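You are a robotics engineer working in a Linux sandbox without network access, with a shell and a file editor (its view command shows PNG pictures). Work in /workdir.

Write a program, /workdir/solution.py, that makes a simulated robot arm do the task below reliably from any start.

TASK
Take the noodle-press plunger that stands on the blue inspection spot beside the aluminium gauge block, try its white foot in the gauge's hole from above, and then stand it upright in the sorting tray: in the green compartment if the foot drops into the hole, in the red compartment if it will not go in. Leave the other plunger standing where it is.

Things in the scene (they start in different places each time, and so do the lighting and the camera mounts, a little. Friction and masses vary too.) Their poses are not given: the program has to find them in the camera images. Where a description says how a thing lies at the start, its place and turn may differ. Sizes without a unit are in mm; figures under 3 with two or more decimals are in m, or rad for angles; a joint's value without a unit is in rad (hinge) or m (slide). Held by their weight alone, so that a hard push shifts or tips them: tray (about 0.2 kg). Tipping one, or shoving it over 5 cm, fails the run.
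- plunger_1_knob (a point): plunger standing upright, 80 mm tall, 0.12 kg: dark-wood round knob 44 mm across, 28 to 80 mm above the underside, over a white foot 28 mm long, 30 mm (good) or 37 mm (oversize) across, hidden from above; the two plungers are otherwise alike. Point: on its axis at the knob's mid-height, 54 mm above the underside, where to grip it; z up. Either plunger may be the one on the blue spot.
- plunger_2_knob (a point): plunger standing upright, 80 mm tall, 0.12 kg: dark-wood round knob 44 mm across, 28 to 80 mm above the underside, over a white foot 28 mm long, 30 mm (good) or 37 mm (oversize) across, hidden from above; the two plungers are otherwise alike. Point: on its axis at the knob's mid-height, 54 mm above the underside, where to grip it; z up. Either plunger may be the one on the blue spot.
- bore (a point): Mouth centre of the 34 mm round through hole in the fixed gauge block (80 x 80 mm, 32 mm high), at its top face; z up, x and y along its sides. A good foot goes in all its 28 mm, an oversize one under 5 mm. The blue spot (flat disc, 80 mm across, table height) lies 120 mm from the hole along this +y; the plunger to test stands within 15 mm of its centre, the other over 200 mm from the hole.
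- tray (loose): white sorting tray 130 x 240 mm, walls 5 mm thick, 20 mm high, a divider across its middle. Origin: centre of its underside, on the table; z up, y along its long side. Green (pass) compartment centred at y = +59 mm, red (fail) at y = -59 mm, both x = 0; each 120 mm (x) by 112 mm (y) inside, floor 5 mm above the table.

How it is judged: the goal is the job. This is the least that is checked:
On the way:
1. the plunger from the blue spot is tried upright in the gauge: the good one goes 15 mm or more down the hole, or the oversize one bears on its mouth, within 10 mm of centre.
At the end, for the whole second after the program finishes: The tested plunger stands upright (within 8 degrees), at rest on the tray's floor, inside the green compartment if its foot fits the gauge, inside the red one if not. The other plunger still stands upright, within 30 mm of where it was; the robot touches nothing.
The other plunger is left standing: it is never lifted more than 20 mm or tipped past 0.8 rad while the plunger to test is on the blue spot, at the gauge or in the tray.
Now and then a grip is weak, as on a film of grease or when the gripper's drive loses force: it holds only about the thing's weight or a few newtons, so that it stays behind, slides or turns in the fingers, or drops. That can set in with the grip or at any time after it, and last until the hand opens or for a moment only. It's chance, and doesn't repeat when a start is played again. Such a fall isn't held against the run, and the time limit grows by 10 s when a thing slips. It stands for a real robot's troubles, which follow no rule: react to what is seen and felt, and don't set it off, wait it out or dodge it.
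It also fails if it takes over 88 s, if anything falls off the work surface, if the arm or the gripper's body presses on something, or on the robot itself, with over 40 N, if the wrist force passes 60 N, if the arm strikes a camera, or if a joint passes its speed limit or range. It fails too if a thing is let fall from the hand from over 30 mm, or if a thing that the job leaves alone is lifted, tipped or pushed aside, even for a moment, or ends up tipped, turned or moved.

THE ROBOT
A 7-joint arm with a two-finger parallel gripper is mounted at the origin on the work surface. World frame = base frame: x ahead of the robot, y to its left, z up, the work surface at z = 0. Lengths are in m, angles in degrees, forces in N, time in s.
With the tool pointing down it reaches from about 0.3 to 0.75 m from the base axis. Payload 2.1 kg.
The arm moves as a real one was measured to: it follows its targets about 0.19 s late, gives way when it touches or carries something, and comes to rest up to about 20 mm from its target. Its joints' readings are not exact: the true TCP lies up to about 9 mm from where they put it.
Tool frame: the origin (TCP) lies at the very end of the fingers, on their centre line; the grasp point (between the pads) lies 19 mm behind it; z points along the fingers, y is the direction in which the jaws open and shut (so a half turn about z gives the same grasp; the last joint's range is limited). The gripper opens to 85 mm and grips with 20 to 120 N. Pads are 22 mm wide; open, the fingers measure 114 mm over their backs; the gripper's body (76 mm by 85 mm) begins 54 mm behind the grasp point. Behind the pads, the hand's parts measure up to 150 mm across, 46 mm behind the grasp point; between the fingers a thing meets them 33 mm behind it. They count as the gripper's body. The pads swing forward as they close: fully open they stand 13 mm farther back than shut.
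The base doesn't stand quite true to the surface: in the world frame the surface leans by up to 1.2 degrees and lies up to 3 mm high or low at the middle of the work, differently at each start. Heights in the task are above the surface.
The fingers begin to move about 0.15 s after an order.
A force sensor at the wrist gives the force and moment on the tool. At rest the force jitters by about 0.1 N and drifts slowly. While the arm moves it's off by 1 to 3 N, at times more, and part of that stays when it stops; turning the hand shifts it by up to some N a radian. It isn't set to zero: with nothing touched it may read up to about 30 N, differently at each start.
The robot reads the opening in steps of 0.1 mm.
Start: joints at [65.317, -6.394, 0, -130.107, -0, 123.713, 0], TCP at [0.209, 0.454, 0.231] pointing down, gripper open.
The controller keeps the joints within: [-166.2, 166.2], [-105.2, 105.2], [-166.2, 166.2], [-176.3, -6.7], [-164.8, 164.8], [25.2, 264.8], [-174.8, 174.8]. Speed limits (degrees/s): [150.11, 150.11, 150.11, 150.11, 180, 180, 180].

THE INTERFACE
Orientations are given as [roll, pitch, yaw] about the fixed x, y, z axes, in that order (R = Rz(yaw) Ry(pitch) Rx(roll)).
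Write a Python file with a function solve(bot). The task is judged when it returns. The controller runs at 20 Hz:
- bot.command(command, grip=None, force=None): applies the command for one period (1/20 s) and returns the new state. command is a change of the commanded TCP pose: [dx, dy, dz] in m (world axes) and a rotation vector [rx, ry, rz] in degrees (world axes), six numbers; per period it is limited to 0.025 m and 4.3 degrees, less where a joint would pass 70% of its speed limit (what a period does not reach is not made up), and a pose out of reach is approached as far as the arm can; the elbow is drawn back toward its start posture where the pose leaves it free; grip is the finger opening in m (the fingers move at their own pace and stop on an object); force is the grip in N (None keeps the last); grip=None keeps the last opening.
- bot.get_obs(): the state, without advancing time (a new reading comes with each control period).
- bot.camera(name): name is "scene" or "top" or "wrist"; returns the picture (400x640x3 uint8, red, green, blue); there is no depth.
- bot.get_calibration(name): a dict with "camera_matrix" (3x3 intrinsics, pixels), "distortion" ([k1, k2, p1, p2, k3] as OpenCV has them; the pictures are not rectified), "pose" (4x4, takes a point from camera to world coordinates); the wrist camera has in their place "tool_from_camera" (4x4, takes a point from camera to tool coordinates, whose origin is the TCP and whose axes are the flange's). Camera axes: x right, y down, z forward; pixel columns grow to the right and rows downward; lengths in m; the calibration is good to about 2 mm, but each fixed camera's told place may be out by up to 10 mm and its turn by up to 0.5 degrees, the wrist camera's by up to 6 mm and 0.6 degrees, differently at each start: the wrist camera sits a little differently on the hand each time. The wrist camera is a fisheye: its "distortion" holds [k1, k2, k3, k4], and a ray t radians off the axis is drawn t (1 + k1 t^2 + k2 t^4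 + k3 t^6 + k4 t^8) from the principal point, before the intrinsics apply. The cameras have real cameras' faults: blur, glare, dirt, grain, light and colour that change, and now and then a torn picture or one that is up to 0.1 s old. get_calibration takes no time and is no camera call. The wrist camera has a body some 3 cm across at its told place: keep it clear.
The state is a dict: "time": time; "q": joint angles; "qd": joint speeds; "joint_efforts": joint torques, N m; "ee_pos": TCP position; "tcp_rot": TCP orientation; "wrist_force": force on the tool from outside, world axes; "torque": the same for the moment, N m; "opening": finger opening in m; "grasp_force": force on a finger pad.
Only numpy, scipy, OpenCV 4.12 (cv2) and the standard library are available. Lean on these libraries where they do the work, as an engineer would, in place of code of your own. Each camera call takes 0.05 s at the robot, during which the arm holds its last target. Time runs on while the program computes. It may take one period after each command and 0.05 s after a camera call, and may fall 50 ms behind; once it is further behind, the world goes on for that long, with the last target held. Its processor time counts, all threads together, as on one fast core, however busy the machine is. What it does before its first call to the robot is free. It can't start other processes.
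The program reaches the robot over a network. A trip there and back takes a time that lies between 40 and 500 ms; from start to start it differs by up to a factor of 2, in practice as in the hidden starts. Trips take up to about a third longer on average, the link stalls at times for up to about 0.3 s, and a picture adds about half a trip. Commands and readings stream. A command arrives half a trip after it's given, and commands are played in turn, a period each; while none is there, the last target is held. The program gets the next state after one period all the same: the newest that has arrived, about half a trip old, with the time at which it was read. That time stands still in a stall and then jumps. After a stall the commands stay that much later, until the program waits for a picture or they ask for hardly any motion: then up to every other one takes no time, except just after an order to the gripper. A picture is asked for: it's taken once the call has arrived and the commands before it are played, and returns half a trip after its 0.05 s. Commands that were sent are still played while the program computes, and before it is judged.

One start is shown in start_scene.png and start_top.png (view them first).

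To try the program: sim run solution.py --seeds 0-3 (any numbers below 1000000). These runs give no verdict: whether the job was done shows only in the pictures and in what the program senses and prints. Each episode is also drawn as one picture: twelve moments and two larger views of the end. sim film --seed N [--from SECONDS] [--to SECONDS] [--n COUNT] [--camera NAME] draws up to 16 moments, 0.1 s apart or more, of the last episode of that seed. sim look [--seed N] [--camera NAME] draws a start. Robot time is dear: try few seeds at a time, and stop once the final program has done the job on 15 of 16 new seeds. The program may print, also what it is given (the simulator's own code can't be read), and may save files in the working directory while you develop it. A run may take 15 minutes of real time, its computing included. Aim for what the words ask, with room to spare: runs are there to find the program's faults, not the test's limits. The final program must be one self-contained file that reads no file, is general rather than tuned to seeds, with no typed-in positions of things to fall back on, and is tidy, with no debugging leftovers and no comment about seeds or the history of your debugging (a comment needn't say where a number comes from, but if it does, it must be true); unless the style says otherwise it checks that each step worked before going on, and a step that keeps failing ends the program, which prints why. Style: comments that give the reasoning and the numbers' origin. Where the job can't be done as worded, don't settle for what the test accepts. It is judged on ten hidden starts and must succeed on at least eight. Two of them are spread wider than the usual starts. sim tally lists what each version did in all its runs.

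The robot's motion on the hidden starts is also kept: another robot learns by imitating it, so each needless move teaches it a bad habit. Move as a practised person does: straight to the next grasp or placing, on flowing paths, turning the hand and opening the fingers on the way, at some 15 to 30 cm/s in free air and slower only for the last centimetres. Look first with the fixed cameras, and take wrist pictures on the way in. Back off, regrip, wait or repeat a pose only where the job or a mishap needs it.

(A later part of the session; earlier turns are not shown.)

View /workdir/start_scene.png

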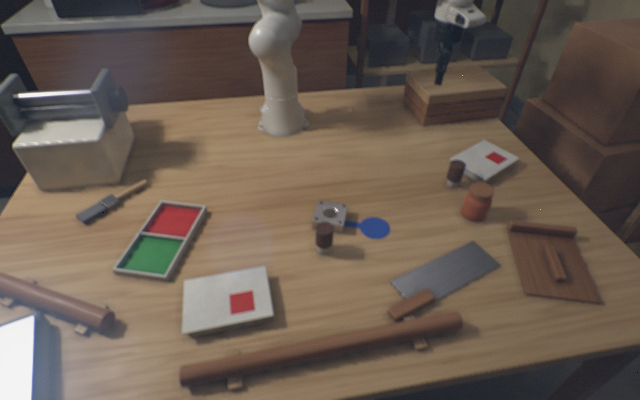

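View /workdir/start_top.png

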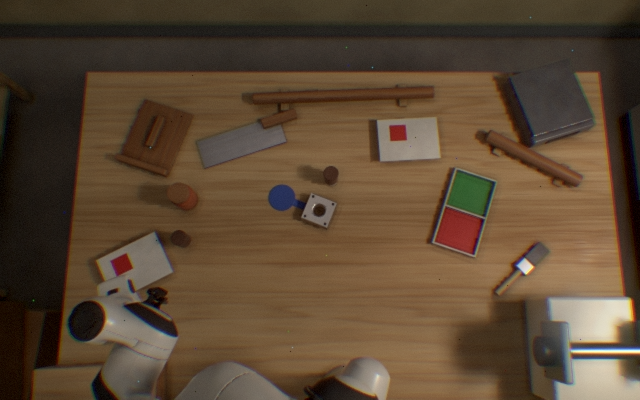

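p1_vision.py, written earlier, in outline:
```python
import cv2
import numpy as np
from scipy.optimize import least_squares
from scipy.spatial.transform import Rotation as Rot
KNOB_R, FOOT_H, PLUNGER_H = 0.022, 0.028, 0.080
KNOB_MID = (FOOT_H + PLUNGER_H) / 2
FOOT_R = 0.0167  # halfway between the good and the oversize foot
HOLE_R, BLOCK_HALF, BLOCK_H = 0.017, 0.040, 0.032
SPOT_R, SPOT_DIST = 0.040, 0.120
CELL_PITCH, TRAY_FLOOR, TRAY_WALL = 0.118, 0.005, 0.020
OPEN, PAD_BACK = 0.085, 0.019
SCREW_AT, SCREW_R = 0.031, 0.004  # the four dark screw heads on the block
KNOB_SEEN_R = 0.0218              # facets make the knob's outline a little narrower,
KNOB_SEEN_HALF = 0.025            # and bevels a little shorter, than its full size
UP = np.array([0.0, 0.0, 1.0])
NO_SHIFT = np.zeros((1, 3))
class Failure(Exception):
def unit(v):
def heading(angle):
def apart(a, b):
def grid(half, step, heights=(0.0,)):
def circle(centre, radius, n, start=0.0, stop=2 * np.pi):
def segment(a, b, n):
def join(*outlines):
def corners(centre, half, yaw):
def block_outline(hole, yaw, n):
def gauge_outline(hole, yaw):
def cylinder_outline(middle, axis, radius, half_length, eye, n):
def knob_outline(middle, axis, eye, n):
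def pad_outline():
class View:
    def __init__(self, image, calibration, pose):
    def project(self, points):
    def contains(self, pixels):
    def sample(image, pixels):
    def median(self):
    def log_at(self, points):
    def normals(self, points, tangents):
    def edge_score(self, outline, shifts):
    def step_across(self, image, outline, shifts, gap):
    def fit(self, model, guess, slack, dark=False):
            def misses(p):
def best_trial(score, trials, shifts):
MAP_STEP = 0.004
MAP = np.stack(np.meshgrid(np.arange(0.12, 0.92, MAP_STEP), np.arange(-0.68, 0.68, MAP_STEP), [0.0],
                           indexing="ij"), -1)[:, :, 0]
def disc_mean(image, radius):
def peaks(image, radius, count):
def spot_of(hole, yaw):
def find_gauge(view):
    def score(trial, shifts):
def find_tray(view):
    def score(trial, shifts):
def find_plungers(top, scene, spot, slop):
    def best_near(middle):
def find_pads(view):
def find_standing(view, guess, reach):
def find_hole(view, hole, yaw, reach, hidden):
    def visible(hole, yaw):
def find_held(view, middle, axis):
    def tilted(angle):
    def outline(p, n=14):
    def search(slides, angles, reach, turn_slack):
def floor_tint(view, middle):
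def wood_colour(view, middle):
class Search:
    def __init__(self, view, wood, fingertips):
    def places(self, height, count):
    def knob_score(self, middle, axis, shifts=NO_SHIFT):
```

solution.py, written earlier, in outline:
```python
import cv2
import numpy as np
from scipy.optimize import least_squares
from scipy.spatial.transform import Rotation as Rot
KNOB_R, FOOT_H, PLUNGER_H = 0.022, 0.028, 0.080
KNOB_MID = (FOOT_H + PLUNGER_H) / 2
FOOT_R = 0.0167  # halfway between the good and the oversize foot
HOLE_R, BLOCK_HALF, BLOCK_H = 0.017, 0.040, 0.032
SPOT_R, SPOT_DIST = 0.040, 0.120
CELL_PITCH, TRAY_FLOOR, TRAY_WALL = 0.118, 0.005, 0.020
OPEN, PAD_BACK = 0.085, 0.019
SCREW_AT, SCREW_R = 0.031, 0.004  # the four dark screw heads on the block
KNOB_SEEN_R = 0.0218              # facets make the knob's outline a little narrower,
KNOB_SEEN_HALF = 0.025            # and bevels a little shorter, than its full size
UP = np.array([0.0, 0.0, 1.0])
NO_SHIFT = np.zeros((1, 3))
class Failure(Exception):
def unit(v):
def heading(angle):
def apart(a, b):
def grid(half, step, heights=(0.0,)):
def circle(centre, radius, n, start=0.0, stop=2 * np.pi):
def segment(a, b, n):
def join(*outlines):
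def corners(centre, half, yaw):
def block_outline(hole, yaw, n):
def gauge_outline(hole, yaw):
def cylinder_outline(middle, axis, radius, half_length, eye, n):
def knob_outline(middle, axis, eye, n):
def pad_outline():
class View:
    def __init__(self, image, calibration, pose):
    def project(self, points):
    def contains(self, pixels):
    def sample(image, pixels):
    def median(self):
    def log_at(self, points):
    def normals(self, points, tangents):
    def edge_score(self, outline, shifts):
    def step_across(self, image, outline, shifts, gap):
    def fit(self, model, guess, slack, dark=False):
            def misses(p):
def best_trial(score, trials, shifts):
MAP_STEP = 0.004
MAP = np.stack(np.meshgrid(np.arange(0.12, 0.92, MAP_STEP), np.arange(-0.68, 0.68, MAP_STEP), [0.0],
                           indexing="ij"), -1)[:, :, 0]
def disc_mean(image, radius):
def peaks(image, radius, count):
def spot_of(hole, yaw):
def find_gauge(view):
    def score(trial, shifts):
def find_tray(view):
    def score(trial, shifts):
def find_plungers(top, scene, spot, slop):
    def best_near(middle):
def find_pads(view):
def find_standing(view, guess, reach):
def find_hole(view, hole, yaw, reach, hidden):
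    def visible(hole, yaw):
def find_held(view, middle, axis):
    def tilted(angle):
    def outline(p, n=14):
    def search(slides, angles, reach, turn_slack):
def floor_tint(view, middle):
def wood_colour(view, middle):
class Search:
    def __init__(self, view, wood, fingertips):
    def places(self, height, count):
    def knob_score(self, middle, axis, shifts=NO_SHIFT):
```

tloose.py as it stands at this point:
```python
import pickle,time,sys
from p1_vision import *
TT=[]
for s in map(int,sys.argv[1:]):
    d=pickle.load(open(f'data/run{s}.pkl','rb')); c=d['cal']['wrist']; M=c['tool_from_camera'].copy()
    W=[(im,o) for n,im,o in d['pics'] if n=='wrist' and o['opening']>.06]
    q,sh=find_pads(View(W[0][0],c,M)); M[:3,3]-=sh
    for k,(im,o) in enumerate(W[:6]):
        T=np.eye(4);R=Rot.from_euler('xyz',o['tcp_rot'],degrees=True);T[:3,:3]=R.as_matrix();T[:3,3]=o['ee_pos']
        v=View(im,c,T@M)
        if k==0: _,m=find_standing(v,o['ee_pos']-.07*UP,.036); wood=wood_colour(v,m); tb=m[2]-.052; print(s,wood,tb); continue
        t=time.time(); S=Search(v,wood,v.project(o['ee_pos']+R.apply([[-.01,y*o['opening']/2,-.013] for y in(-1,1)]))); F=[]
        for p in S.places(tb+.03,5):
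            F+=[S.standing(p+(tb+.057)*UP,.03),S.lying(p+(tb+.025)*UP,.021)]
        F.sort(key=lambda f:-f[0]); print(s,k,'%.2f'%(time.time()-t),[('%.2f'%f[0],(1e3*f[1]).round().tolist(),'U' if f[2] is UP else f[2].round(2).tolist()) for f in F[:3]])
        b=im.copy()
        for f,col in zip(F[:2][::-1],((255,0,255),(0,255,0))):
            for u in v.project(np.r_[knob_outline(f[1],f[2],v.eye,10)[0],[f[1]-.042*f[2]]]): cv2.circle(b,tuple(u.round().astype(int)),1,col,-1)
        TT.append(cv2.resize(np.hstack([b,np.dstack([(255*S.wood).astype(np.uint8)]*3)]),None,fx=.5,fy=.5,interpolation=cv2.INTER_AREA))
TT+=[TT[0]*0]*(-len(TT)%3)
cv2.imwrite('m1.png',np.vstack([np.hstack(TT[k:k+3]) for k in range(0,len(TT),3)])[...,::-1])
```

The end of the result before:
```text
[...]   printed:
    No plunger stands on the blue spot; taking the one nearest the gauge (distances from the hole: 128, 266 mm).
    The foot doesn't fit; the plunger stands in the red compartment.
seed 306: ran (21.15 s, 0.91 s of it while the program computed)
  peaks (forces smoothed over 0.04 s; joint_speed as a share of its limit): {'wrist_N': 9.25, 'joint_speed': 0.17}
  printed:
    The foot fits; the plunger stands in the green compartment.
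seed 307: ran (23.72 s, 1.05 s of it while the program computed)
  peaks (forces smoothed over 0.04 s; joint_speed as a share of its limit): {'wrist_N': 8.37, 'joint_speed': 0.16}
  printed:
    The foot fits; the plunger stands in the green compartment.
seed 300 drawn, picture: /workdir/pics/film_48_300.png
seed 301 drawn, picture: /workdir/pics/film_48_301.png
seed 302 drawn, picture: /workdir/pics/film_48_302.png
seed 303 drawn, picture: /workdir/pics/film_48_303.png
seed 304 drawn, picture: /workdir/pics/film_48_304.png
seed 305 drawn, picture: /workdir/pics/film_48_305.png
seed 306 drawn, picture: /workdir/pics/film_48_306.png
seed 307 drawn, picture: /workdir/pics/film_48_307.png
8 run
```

```bash
cd /workdir; sim run solution.py --seeds 308-315; sim tally | tail -4
```

```text
seed 308: ran (18.74 s, 0.81 s of it while the program computed)
  peaks (forces smoothed over 0.04 s; joint_speed as a share of its limit): {'wrist_N': 10.44, 'joint_speed': 0.16}
  printed:
    The foot doesn't fit; the plunger stands in the red compartment.
seed 309: ran (19.87 s, 0.82 s of it while the program computed)
  peaks (forces smoothed over 0.04 s; joint_speed as a share of its limit): {'wrist_N': 10.43, 'joint_speed': 0.17}
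  printed:
    No plunger stands on the blue spot; taking the one nearest the gauge (distances from the hole: 339, 362 mm).
    The foot doesn't fit; the plunger stands in the red compartment.
seed 310: ran (21.89 s, 0.93 s of it while the program computed)
  peaks (forces smoothed over 0.04 s; joint_speed as a share of its limit): {'wrist_N': 11.49, 'joint_speed': 0.2}
  printed:
    The foot fits; the plunger stands in the green compartment.
seed 311: ran (21.07 s, 1.0 s of it while the program computed)
  peaks (forces smoothed over 0.04 s; joint_speed as a share of its limit): {'wrist_N': 8.58, 'joint_speed': 0.17}
  printed:
    The foot fits; the plunger stands in the green compartment.
seed 312: ran (20.31 s, 1.11 s of it while the program computed)
  peaks (forces smoothed over 0.04 s; joint_speed as a share of its limit): {'wrist_N': 13.41, 'joint_speed': 0.17}
  printed:
    The foot fits; the plunger stands in the green compartment.
seed 313: ran (19.3 s, 0.98 s of it while the program computed)
  peaks (forces smoothed over 0.04 s; joint_speed as a share of its limit): {'wrist_N': 9.82, 'joint_speed': 0.27}
  printed:
    No plunger stands on the blue spot; taking the one nearest the gauge (distances from the hole: 228, 361 mm).
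    The foot doesn't fit; the plunger stands in the red compartment.
seed 314: ran (19.42 s, 0.9 s of it while the program computed)
  peaks (forces smoothed over 0.04 s; joint_speed as a share of its limit): {'wrist_N': 13.65, 'joint_speed': 0.18}
  printed:
    No plunger stands on the blue spot; taking the one nearest the gauge (distances from the hole: 146, 327 mm).
    The foot doesn't fit; the plunger stands in the red compartment.
seed 315: ran (18.69 s, 0.86 s of it while the program computed)
  peaks (forces smoothed over 0.04 s; joint_speed as a share of its limit): {'wrist_N': 10.62, 'joint_speed': 0.35}
  printed:
    No plunger stands on the blue spot; taking the one nearest the gauge (distances from the hole: 180, 263 mm).
    The foot doesn't fit; the plunger stands in the red compartment.
seed 308 drawn, picture: /workdir/pics/film_56_308.png
seed 309 drawn, picture: /workdir/pics/film_56_309.png
seed 310 drawn, picture: /workdir/pics/film_56_310.png
seed 311 drawn, picture: /workdir/pics/film_56_311.png
seed 312 drawn, picture: /workdir/pics/film_56_312.png
seed 313 drawn, picture: /workdir/pics/film_56_313.png
seed 314 drawn, picture: /workdir/pics/film_56_314.png
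seed 315 drawn, picture: /workdir/pics/film_56_315.png
8 run
version 12, dev.py: 1 runs, on seeds 8; peak wrist force 16 N, highest fall 38 mm, largest shift of a thing to be left alone 0 mm
version 13, solution.py: 8 runs, on seeds 100-107; peak wrist force 13 N, highest fall 0 mm, largest shift of a thing to be left alone 0 mm
version 14, dev.py: 1 runs, on seeds 100; peak wrist force 0 N, highest fall 0 mm, largest shift of a thing to be left alone 0 mm
version 15, solution.py as it stands: 16 runs, on seeds 300-315; peak wrist force 15 N, highest fall 0 mm, largest shift of a thing to be left alone 0 mm
```

```bash
cd /workdir; for s in $(seq 300 315); do p=$(sim film --seed $s --camera wrist --from 8.6 --to 12.2 --n 4 | sed 's/picture: //'); cp $p data/w$s.png; done; python3 - <<'E'
import cv2,numpy as np,glob
T=[]
for s in range(300,316):
    f=cv2.imread(glob.glob(f'pics/film_*_{s}.png')[0]); b=cv2.resize(f[675:],None,fx=.52,fy=.52,interpolation=cv2.INTER_AREA); cv2.putText(b,str(s),(5,40),0,.8,(0,255,255),2); T.append(b)
T+=[T[0]*0]*2
cv2.imwrite('m1.png',np.vstack([np.hstack(T[k:k+3]) for k in range(0,18,3)]))
print(cv2.imread('data/w300.png').shape)
T=[]
for s in range(300,316):
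    f=cv2.imread(f'data/w{s}.png'); h,w=f.shape[:2]
    tiles=[f[:,k*w//4:(k+1)*w//4] for k in range(4)] if w>2.5*h else [f[i*h//2:(i+1)*h//2,j*w//2:(j+1)*w//2] for i in(0,1) for j in(0,1)]
    b=np.hstack([cv2.resize(t[int(.3*t.shape[0]):int(.8*t.shape[0]),int(.33*t.shape[1]):int(.73*t.shape[1])],(230,216),interpolation=cv2.INTER_CUBIC) for t in tiles]); cv2.putText(b,str(s),(5,25),0,.8,(0,255,255),2); T.append(b)
cv2.imwrite('m2.png',np.vstack([np.hstack(T[k:k+2]) for k in range(0,16,2)]))
E
```

View /workdir/m1.png

View /workdir/m2.png

```text
(900, 1200, 3)
```

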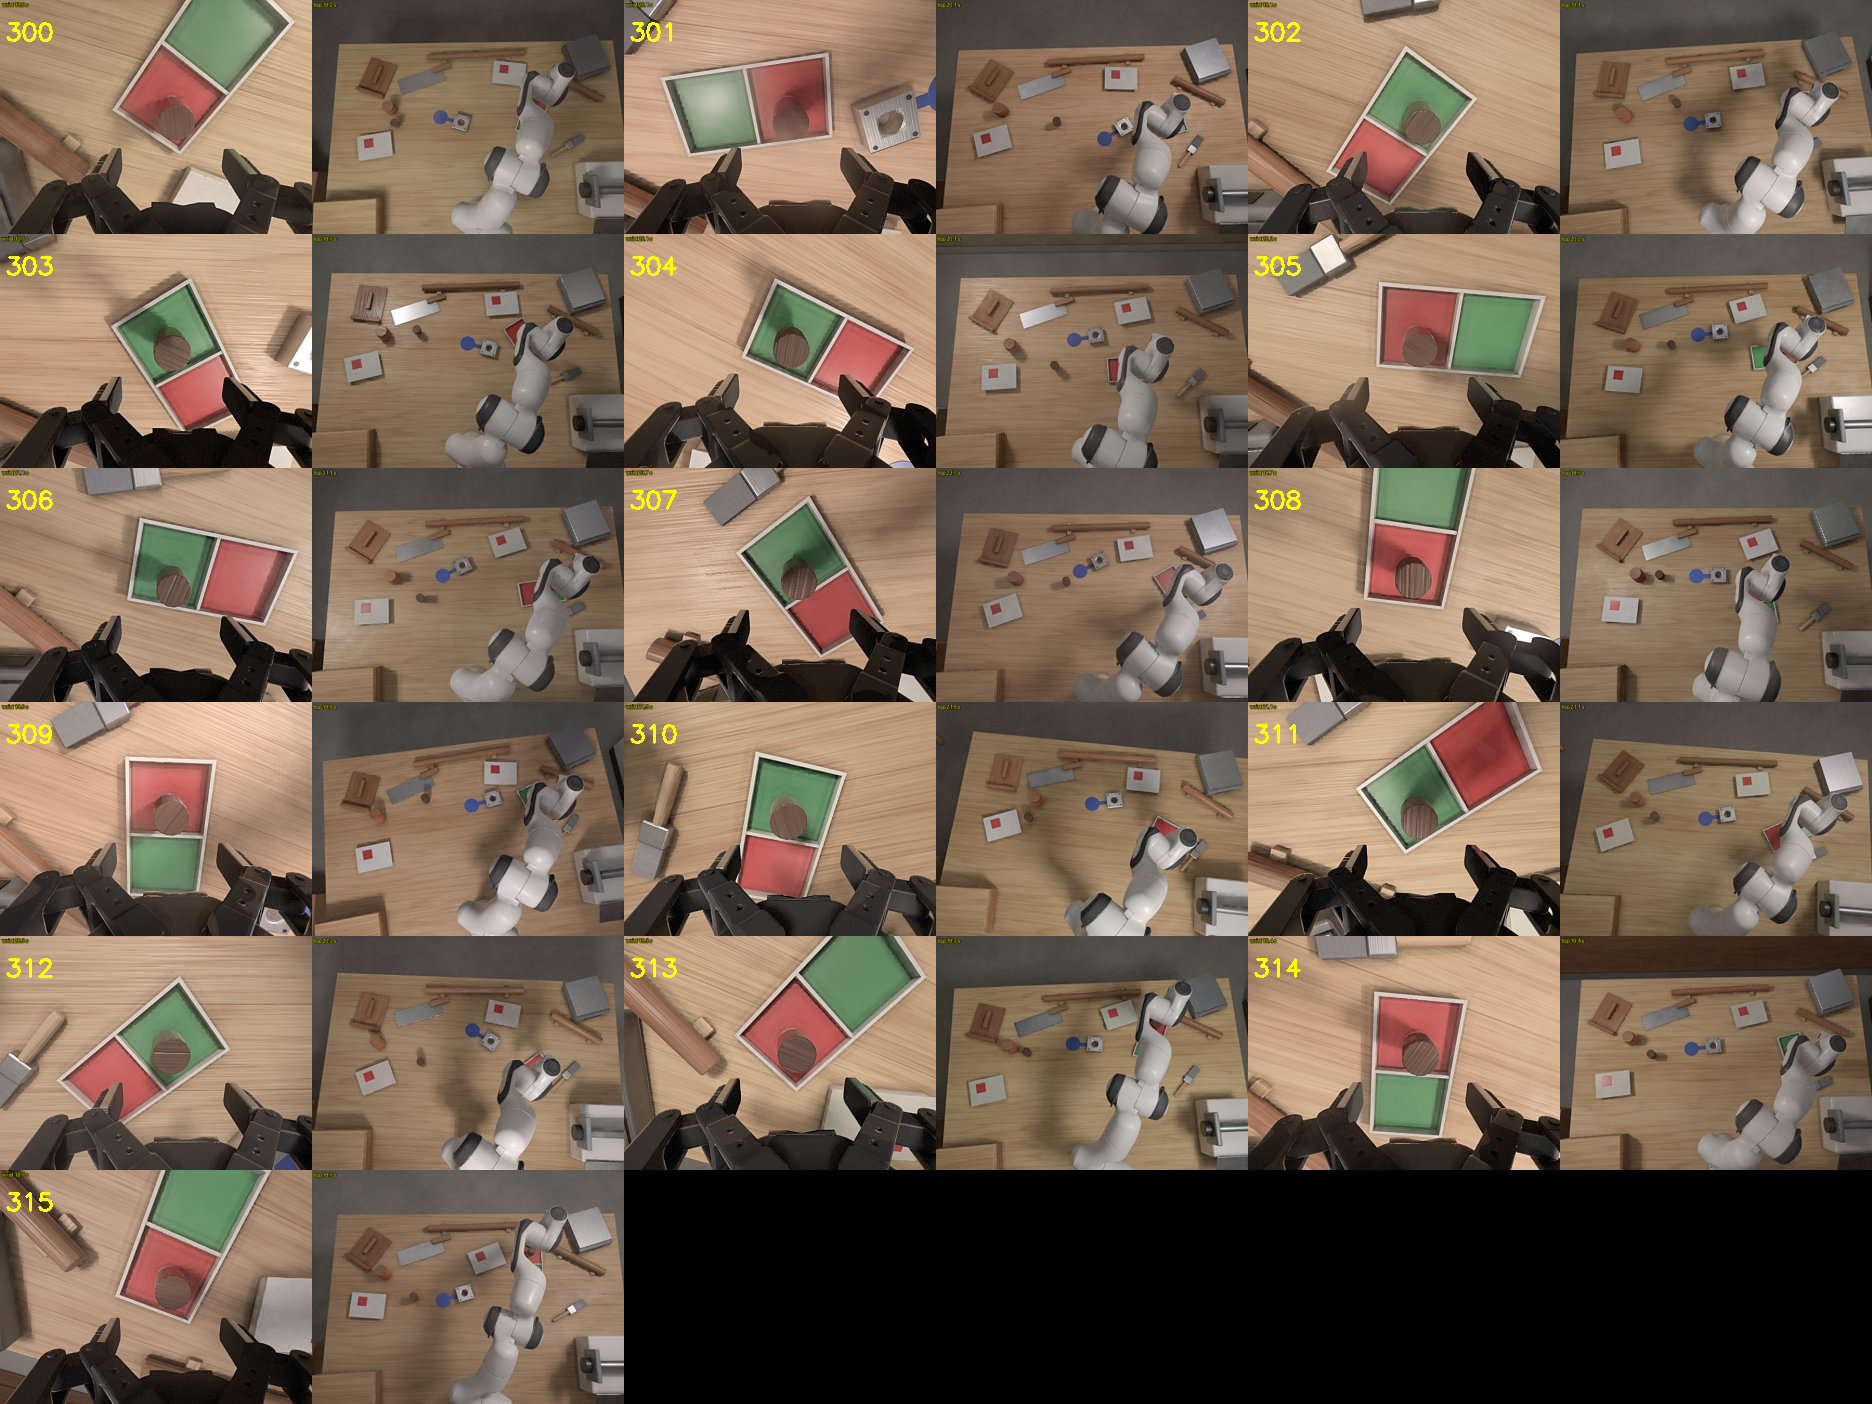

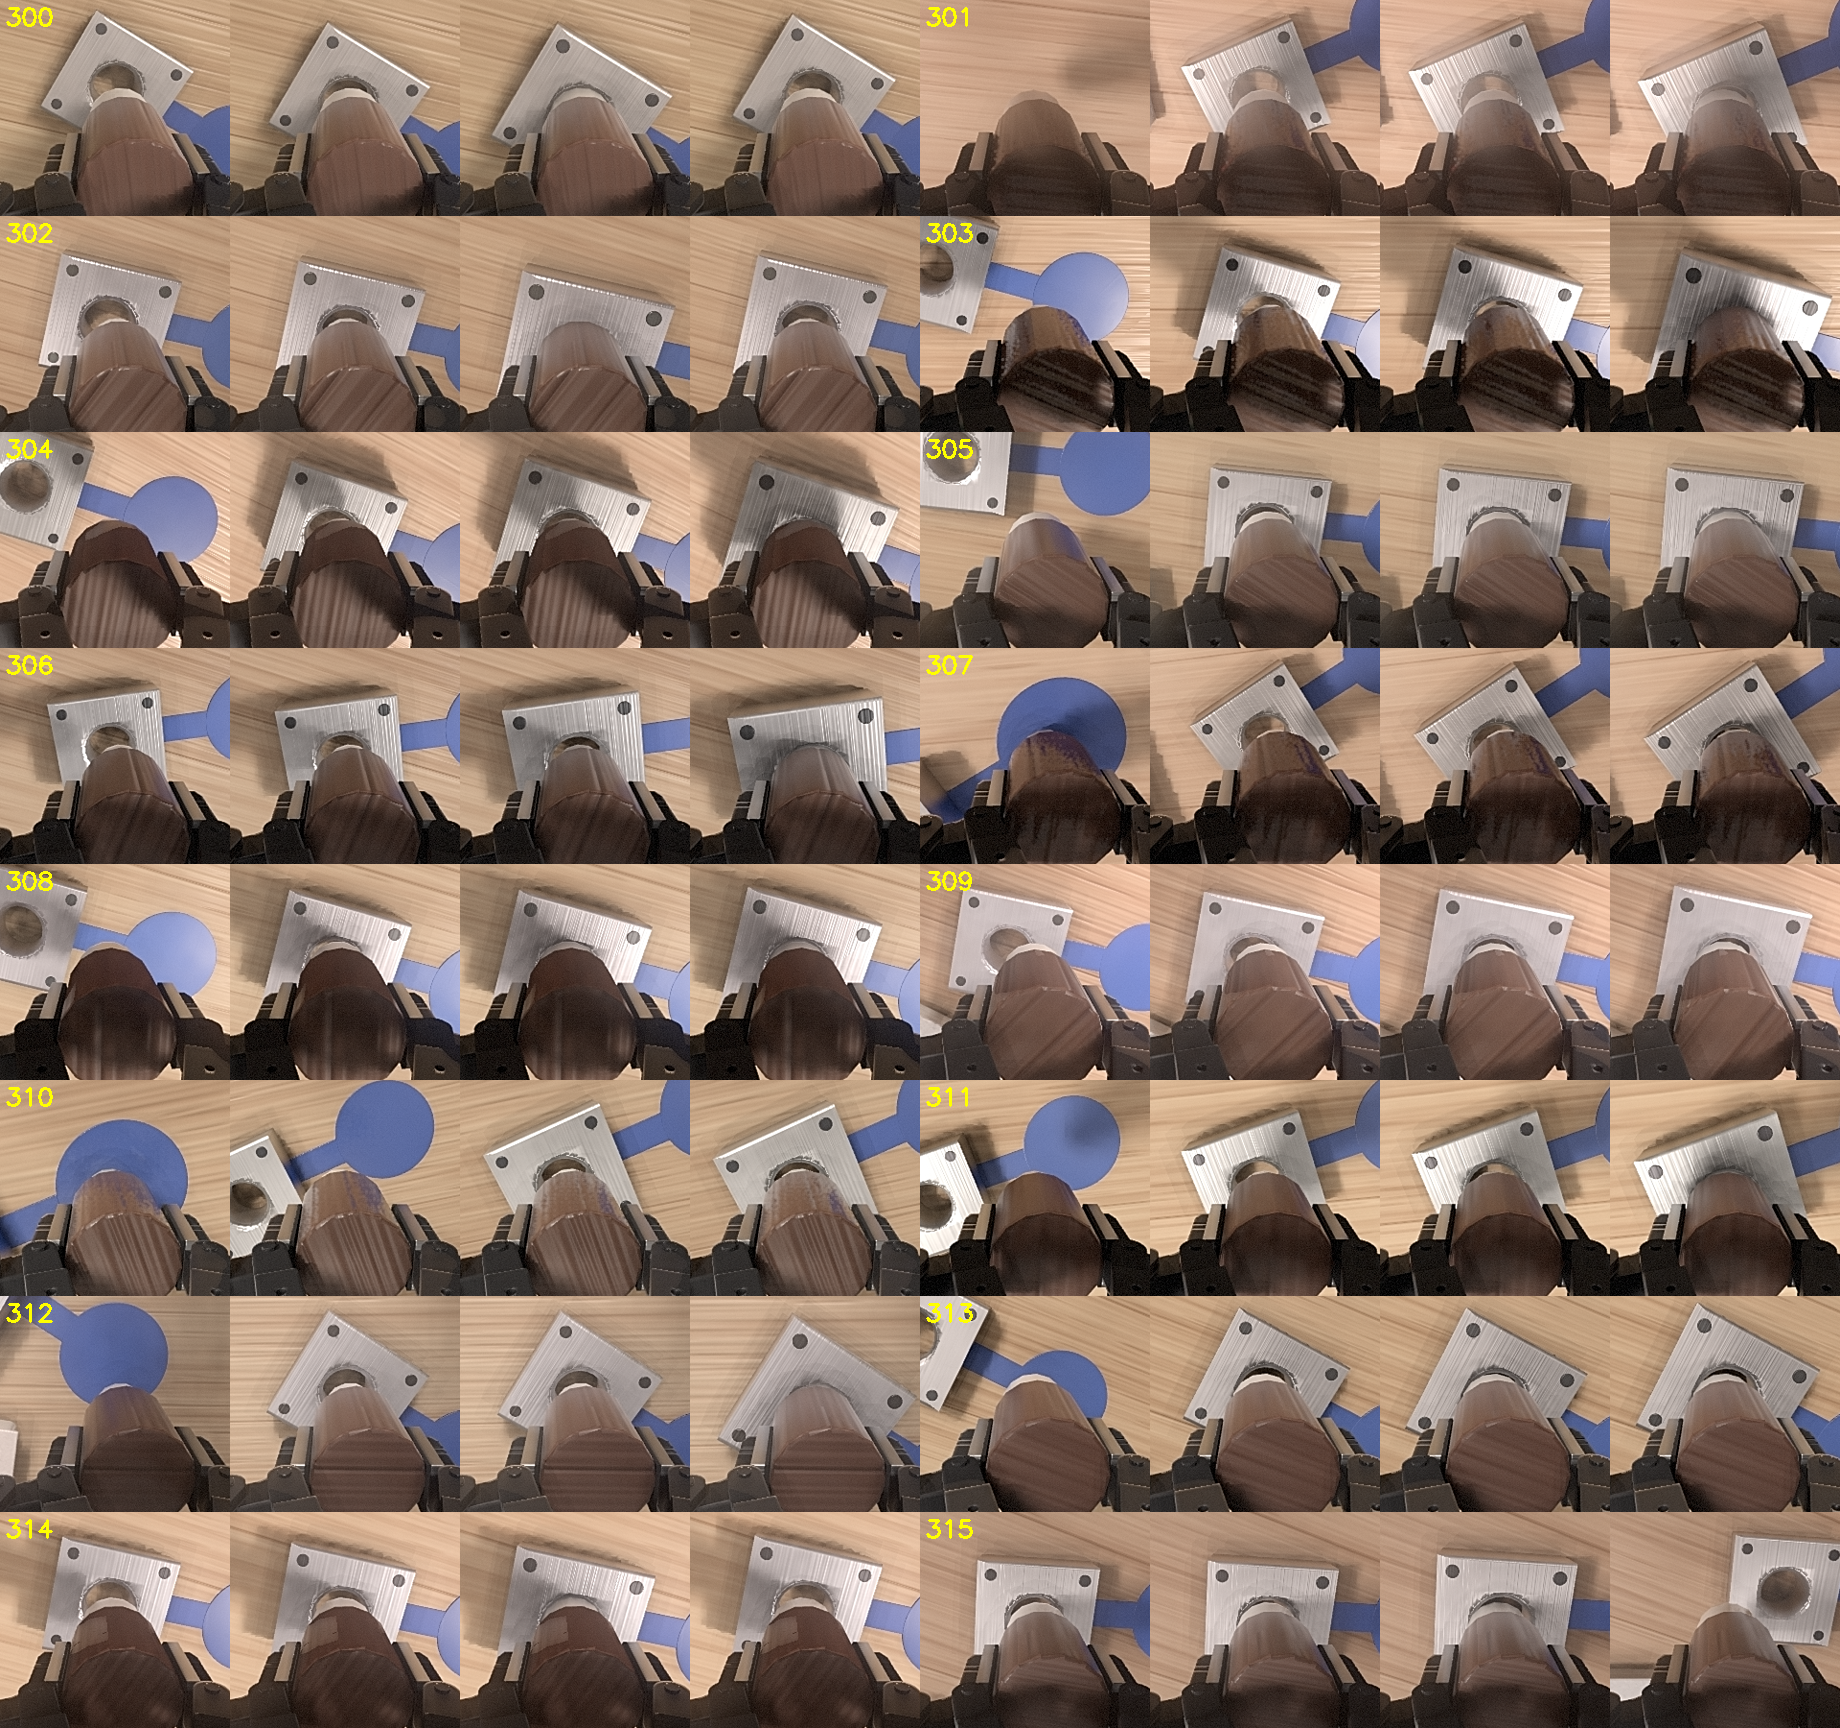

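```bash
cd /workdir; sed 's/from p1_vision/from solution/' tloose.py > t2.py; python3 t2.py 8 13 14 12 | cut -c1-130; sim tally; grep -n "^import\|^from\|open(" solution.py
```

```text
8 [-0.63533497 -0.73051834 -0.64094543] 0.0008618300656566547
8 1 1.03 [('0.40', [598.0, -54.0, 52.0], 'U'), ('0.38', [614.0, -65.0, 20.0], [-0.77, 0.64, 0.0]), ('0.35', [508.0, 46.0, 21.0], [
8 2 1.18 [('0.87', [613.0, -64.0, 20.0], [-0.77, 0.63, 0.05]), ('0.42', [604.0, -62.0, 52.0], 'U'), ('0.33', [505.0, 38.0, 21.0], 
8 3 1.11 [('0.61', [612.0, -59.0, 21.0], [-0.78, 0.63, 0.0]), ('0.27', [703.0, -85.0, 31.0], [-0.19, 0.98, -0.0]), ('0.27', [590.0
8 4 1.04 [('0.83', [480.0, 174.0, 52.0], 'U'), ('0.53', [472.0, 310.0, 52.0], 'U'), ('0.37', [472.0, 318.0, 44.0], [0.18, 0.98, -0
8 5 1.00 [('0.79', [458.0, -368.0, 64.0], 'U'), ('0.35', [480.0, -349.0, 24.0], [0.7, -0.71, 0.0]), ('0.19', [382.0, -500.0, 29.0]
13 [-0.7210026 -0.856884  -0.7408371] 0.003692684582839563
13 1 1.02 [('0.83', [475.0, -100.0, 24.0], [-0.11, -0.99, -0.0]), ('0.50', [476.0, -108.0, 67.0], 'U'), ('0.18', [568.0, 46.0, 67.
13 2 1.01 [('0.82', [477.0, -97.0, 21.0], [-0.09, -1.0, 0.0]), ('0.46', [474.0, -106.0, 55.0], 'U'), ('0.19', [636.0, -103.0, 34.0
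13 3 1.10 [('0.66', [646.0, 190.0, 55.0], 'U'), ('0.35', [654.0, 199.0, 38.0], [0.97, -0.23, -0.0]), ('0.29', [740.0, 199.0, 24.0]
13 4 1.04 [('0.44', [514.0, -202.0, 55.0], 'U'), ('0.28', [535.0, -187.0, 23.0], [-0.58, -0.76, 0.3]), ('0.28', [484.0, -73.0, 34.
14 [-0.48786736 -0.46559858 -0.34754705] 0.0026378246304323213
14 1 1.11 [('0.58', [587.0, -94.0, 33.0], [-0.07, -1.0, 0.0]), ('0.37', [626.0, 71.0, 34.0], [0.39, -0.92, 0.0]), ('0.33', [564.0,
14 2 1.16 [('0.57', [588.0, -92.0, 21.0], [-0.09, -0.99, 0.09]), ('0.30', [578.0, -102.0, 66.0], 'U'), ('0.20', [830.0, 50.0, 32.0
14 3 1.00 [('0.61', [592.0, 202.0, 54.0], 'U'), ('0.29', [594.0, 111.0, 21.0], [-0.58, 0.82, 0.0]), ('0.28', [602.0, 208.0, 23.0],
14 4 1.03 [('0.58', [374.0, -394.0, 54.0], 'U'), ('0.36', [395.0, -378.0, 27.0], [-0.57, 0.83, 0.0]), ('0.25', [354.0, -602.0, 66.
12 [-0.5340271  -0.51621723 -0.37918663] -0.0009869102665813687
12 1 0.96 [('0.72', [468.0, 220.0, 50.0], 'U'), ('0.46', [476.0, 229.0, 29.0], [-0.7, -0.65, 0.3]), ('0.43', [420.0, 134.0, 50.0],
12 2 1.03 [('0.68', [468.0, 222.0, 50.0], 'U'), ('0.41', [416.0, 130.0, 50.0], 'U'), ('0.35', [411.0, 150.0, 19.0], [0.21, 0.98, -
12 3 0.99 [('0.65', [590.0, -310.0, 62.0], 'U'), ('0.49', [609.0, -285.0, 20.0], [-0.99, 0.14, 0.0]), ('0.27', [632.0, -226.0, 29.
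versions 1-3: 7 runs
version 4, dev.py: 6 runs, on seeds 2-7; peak wrist force 12 N, highest fall 0 mm, largest shift of a thing to be left alone 0 mm
version 5, dev.py: 8 runs, on seeds 3-10; peak wrist force 12 N, highest fall 0 mm, largest shift of a thing to be left alone 0 mm
version 6, dev.py: 2 runs, on seeds 11-12; peak wrist force 10 N, highest fall 54 mm, largest shift of a thing to be left alone 3 mm
version 7, dev.py: 2 runs, on seeds 13-14; peak wrist force 7 N, highest fall 54 mm, largest shift of a thing to be left alone 0 mm
version 8, dev.py: 2 runs, on seeds 13-14; peak wrist force 13 N, highest fall 38 mm, largest shift of a thing to be left alone 0 mm
version 9, dev.py: 1 runs, on seeds 15; peak wrist force 9 N, highest fall 1 mm, largest shift of a thing to be left alone 0 mm
version 10, dev.py: 1 runs, on seeds 16; peak wrist force 10 N, highest fall 2 mm, largest shift of a thing to be left alone 0 mm
version 11, dev.py: 1 runs, on seeds 13; peak wrist force 11 N, highest fall 31 mm, largest shift of a thing to be left alone 0 mm
version 12, dev.py: 1 runs, on seeds 8; peak wrist force 16 N, highest fall 38 mm, largest shift of a thing to be left alone 0 mm
version 13, solution.py: 8 runs, on seeds 100-107; peak wrist force 13 N, highest fall 0 mm, largest shift of a thing to be left alone 0 mm
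version 14, dev.py: 1 runs, on seeds 100; peak wrist force 0 N, highest fall 0 mm, largest shift of a thing to be left alone 0 mm
version 15, solution.py as it stands: 16 runs, on seeds 300-315; peak wrist force 15 N, highest fall 0 mm, largest shift of a thing to be left alone 0 mm
14:import cv2
15:import numpy as np
16:from scipy.optimize import least_squares
17:from scipy.spatial.transform import Rotation as Rot
```

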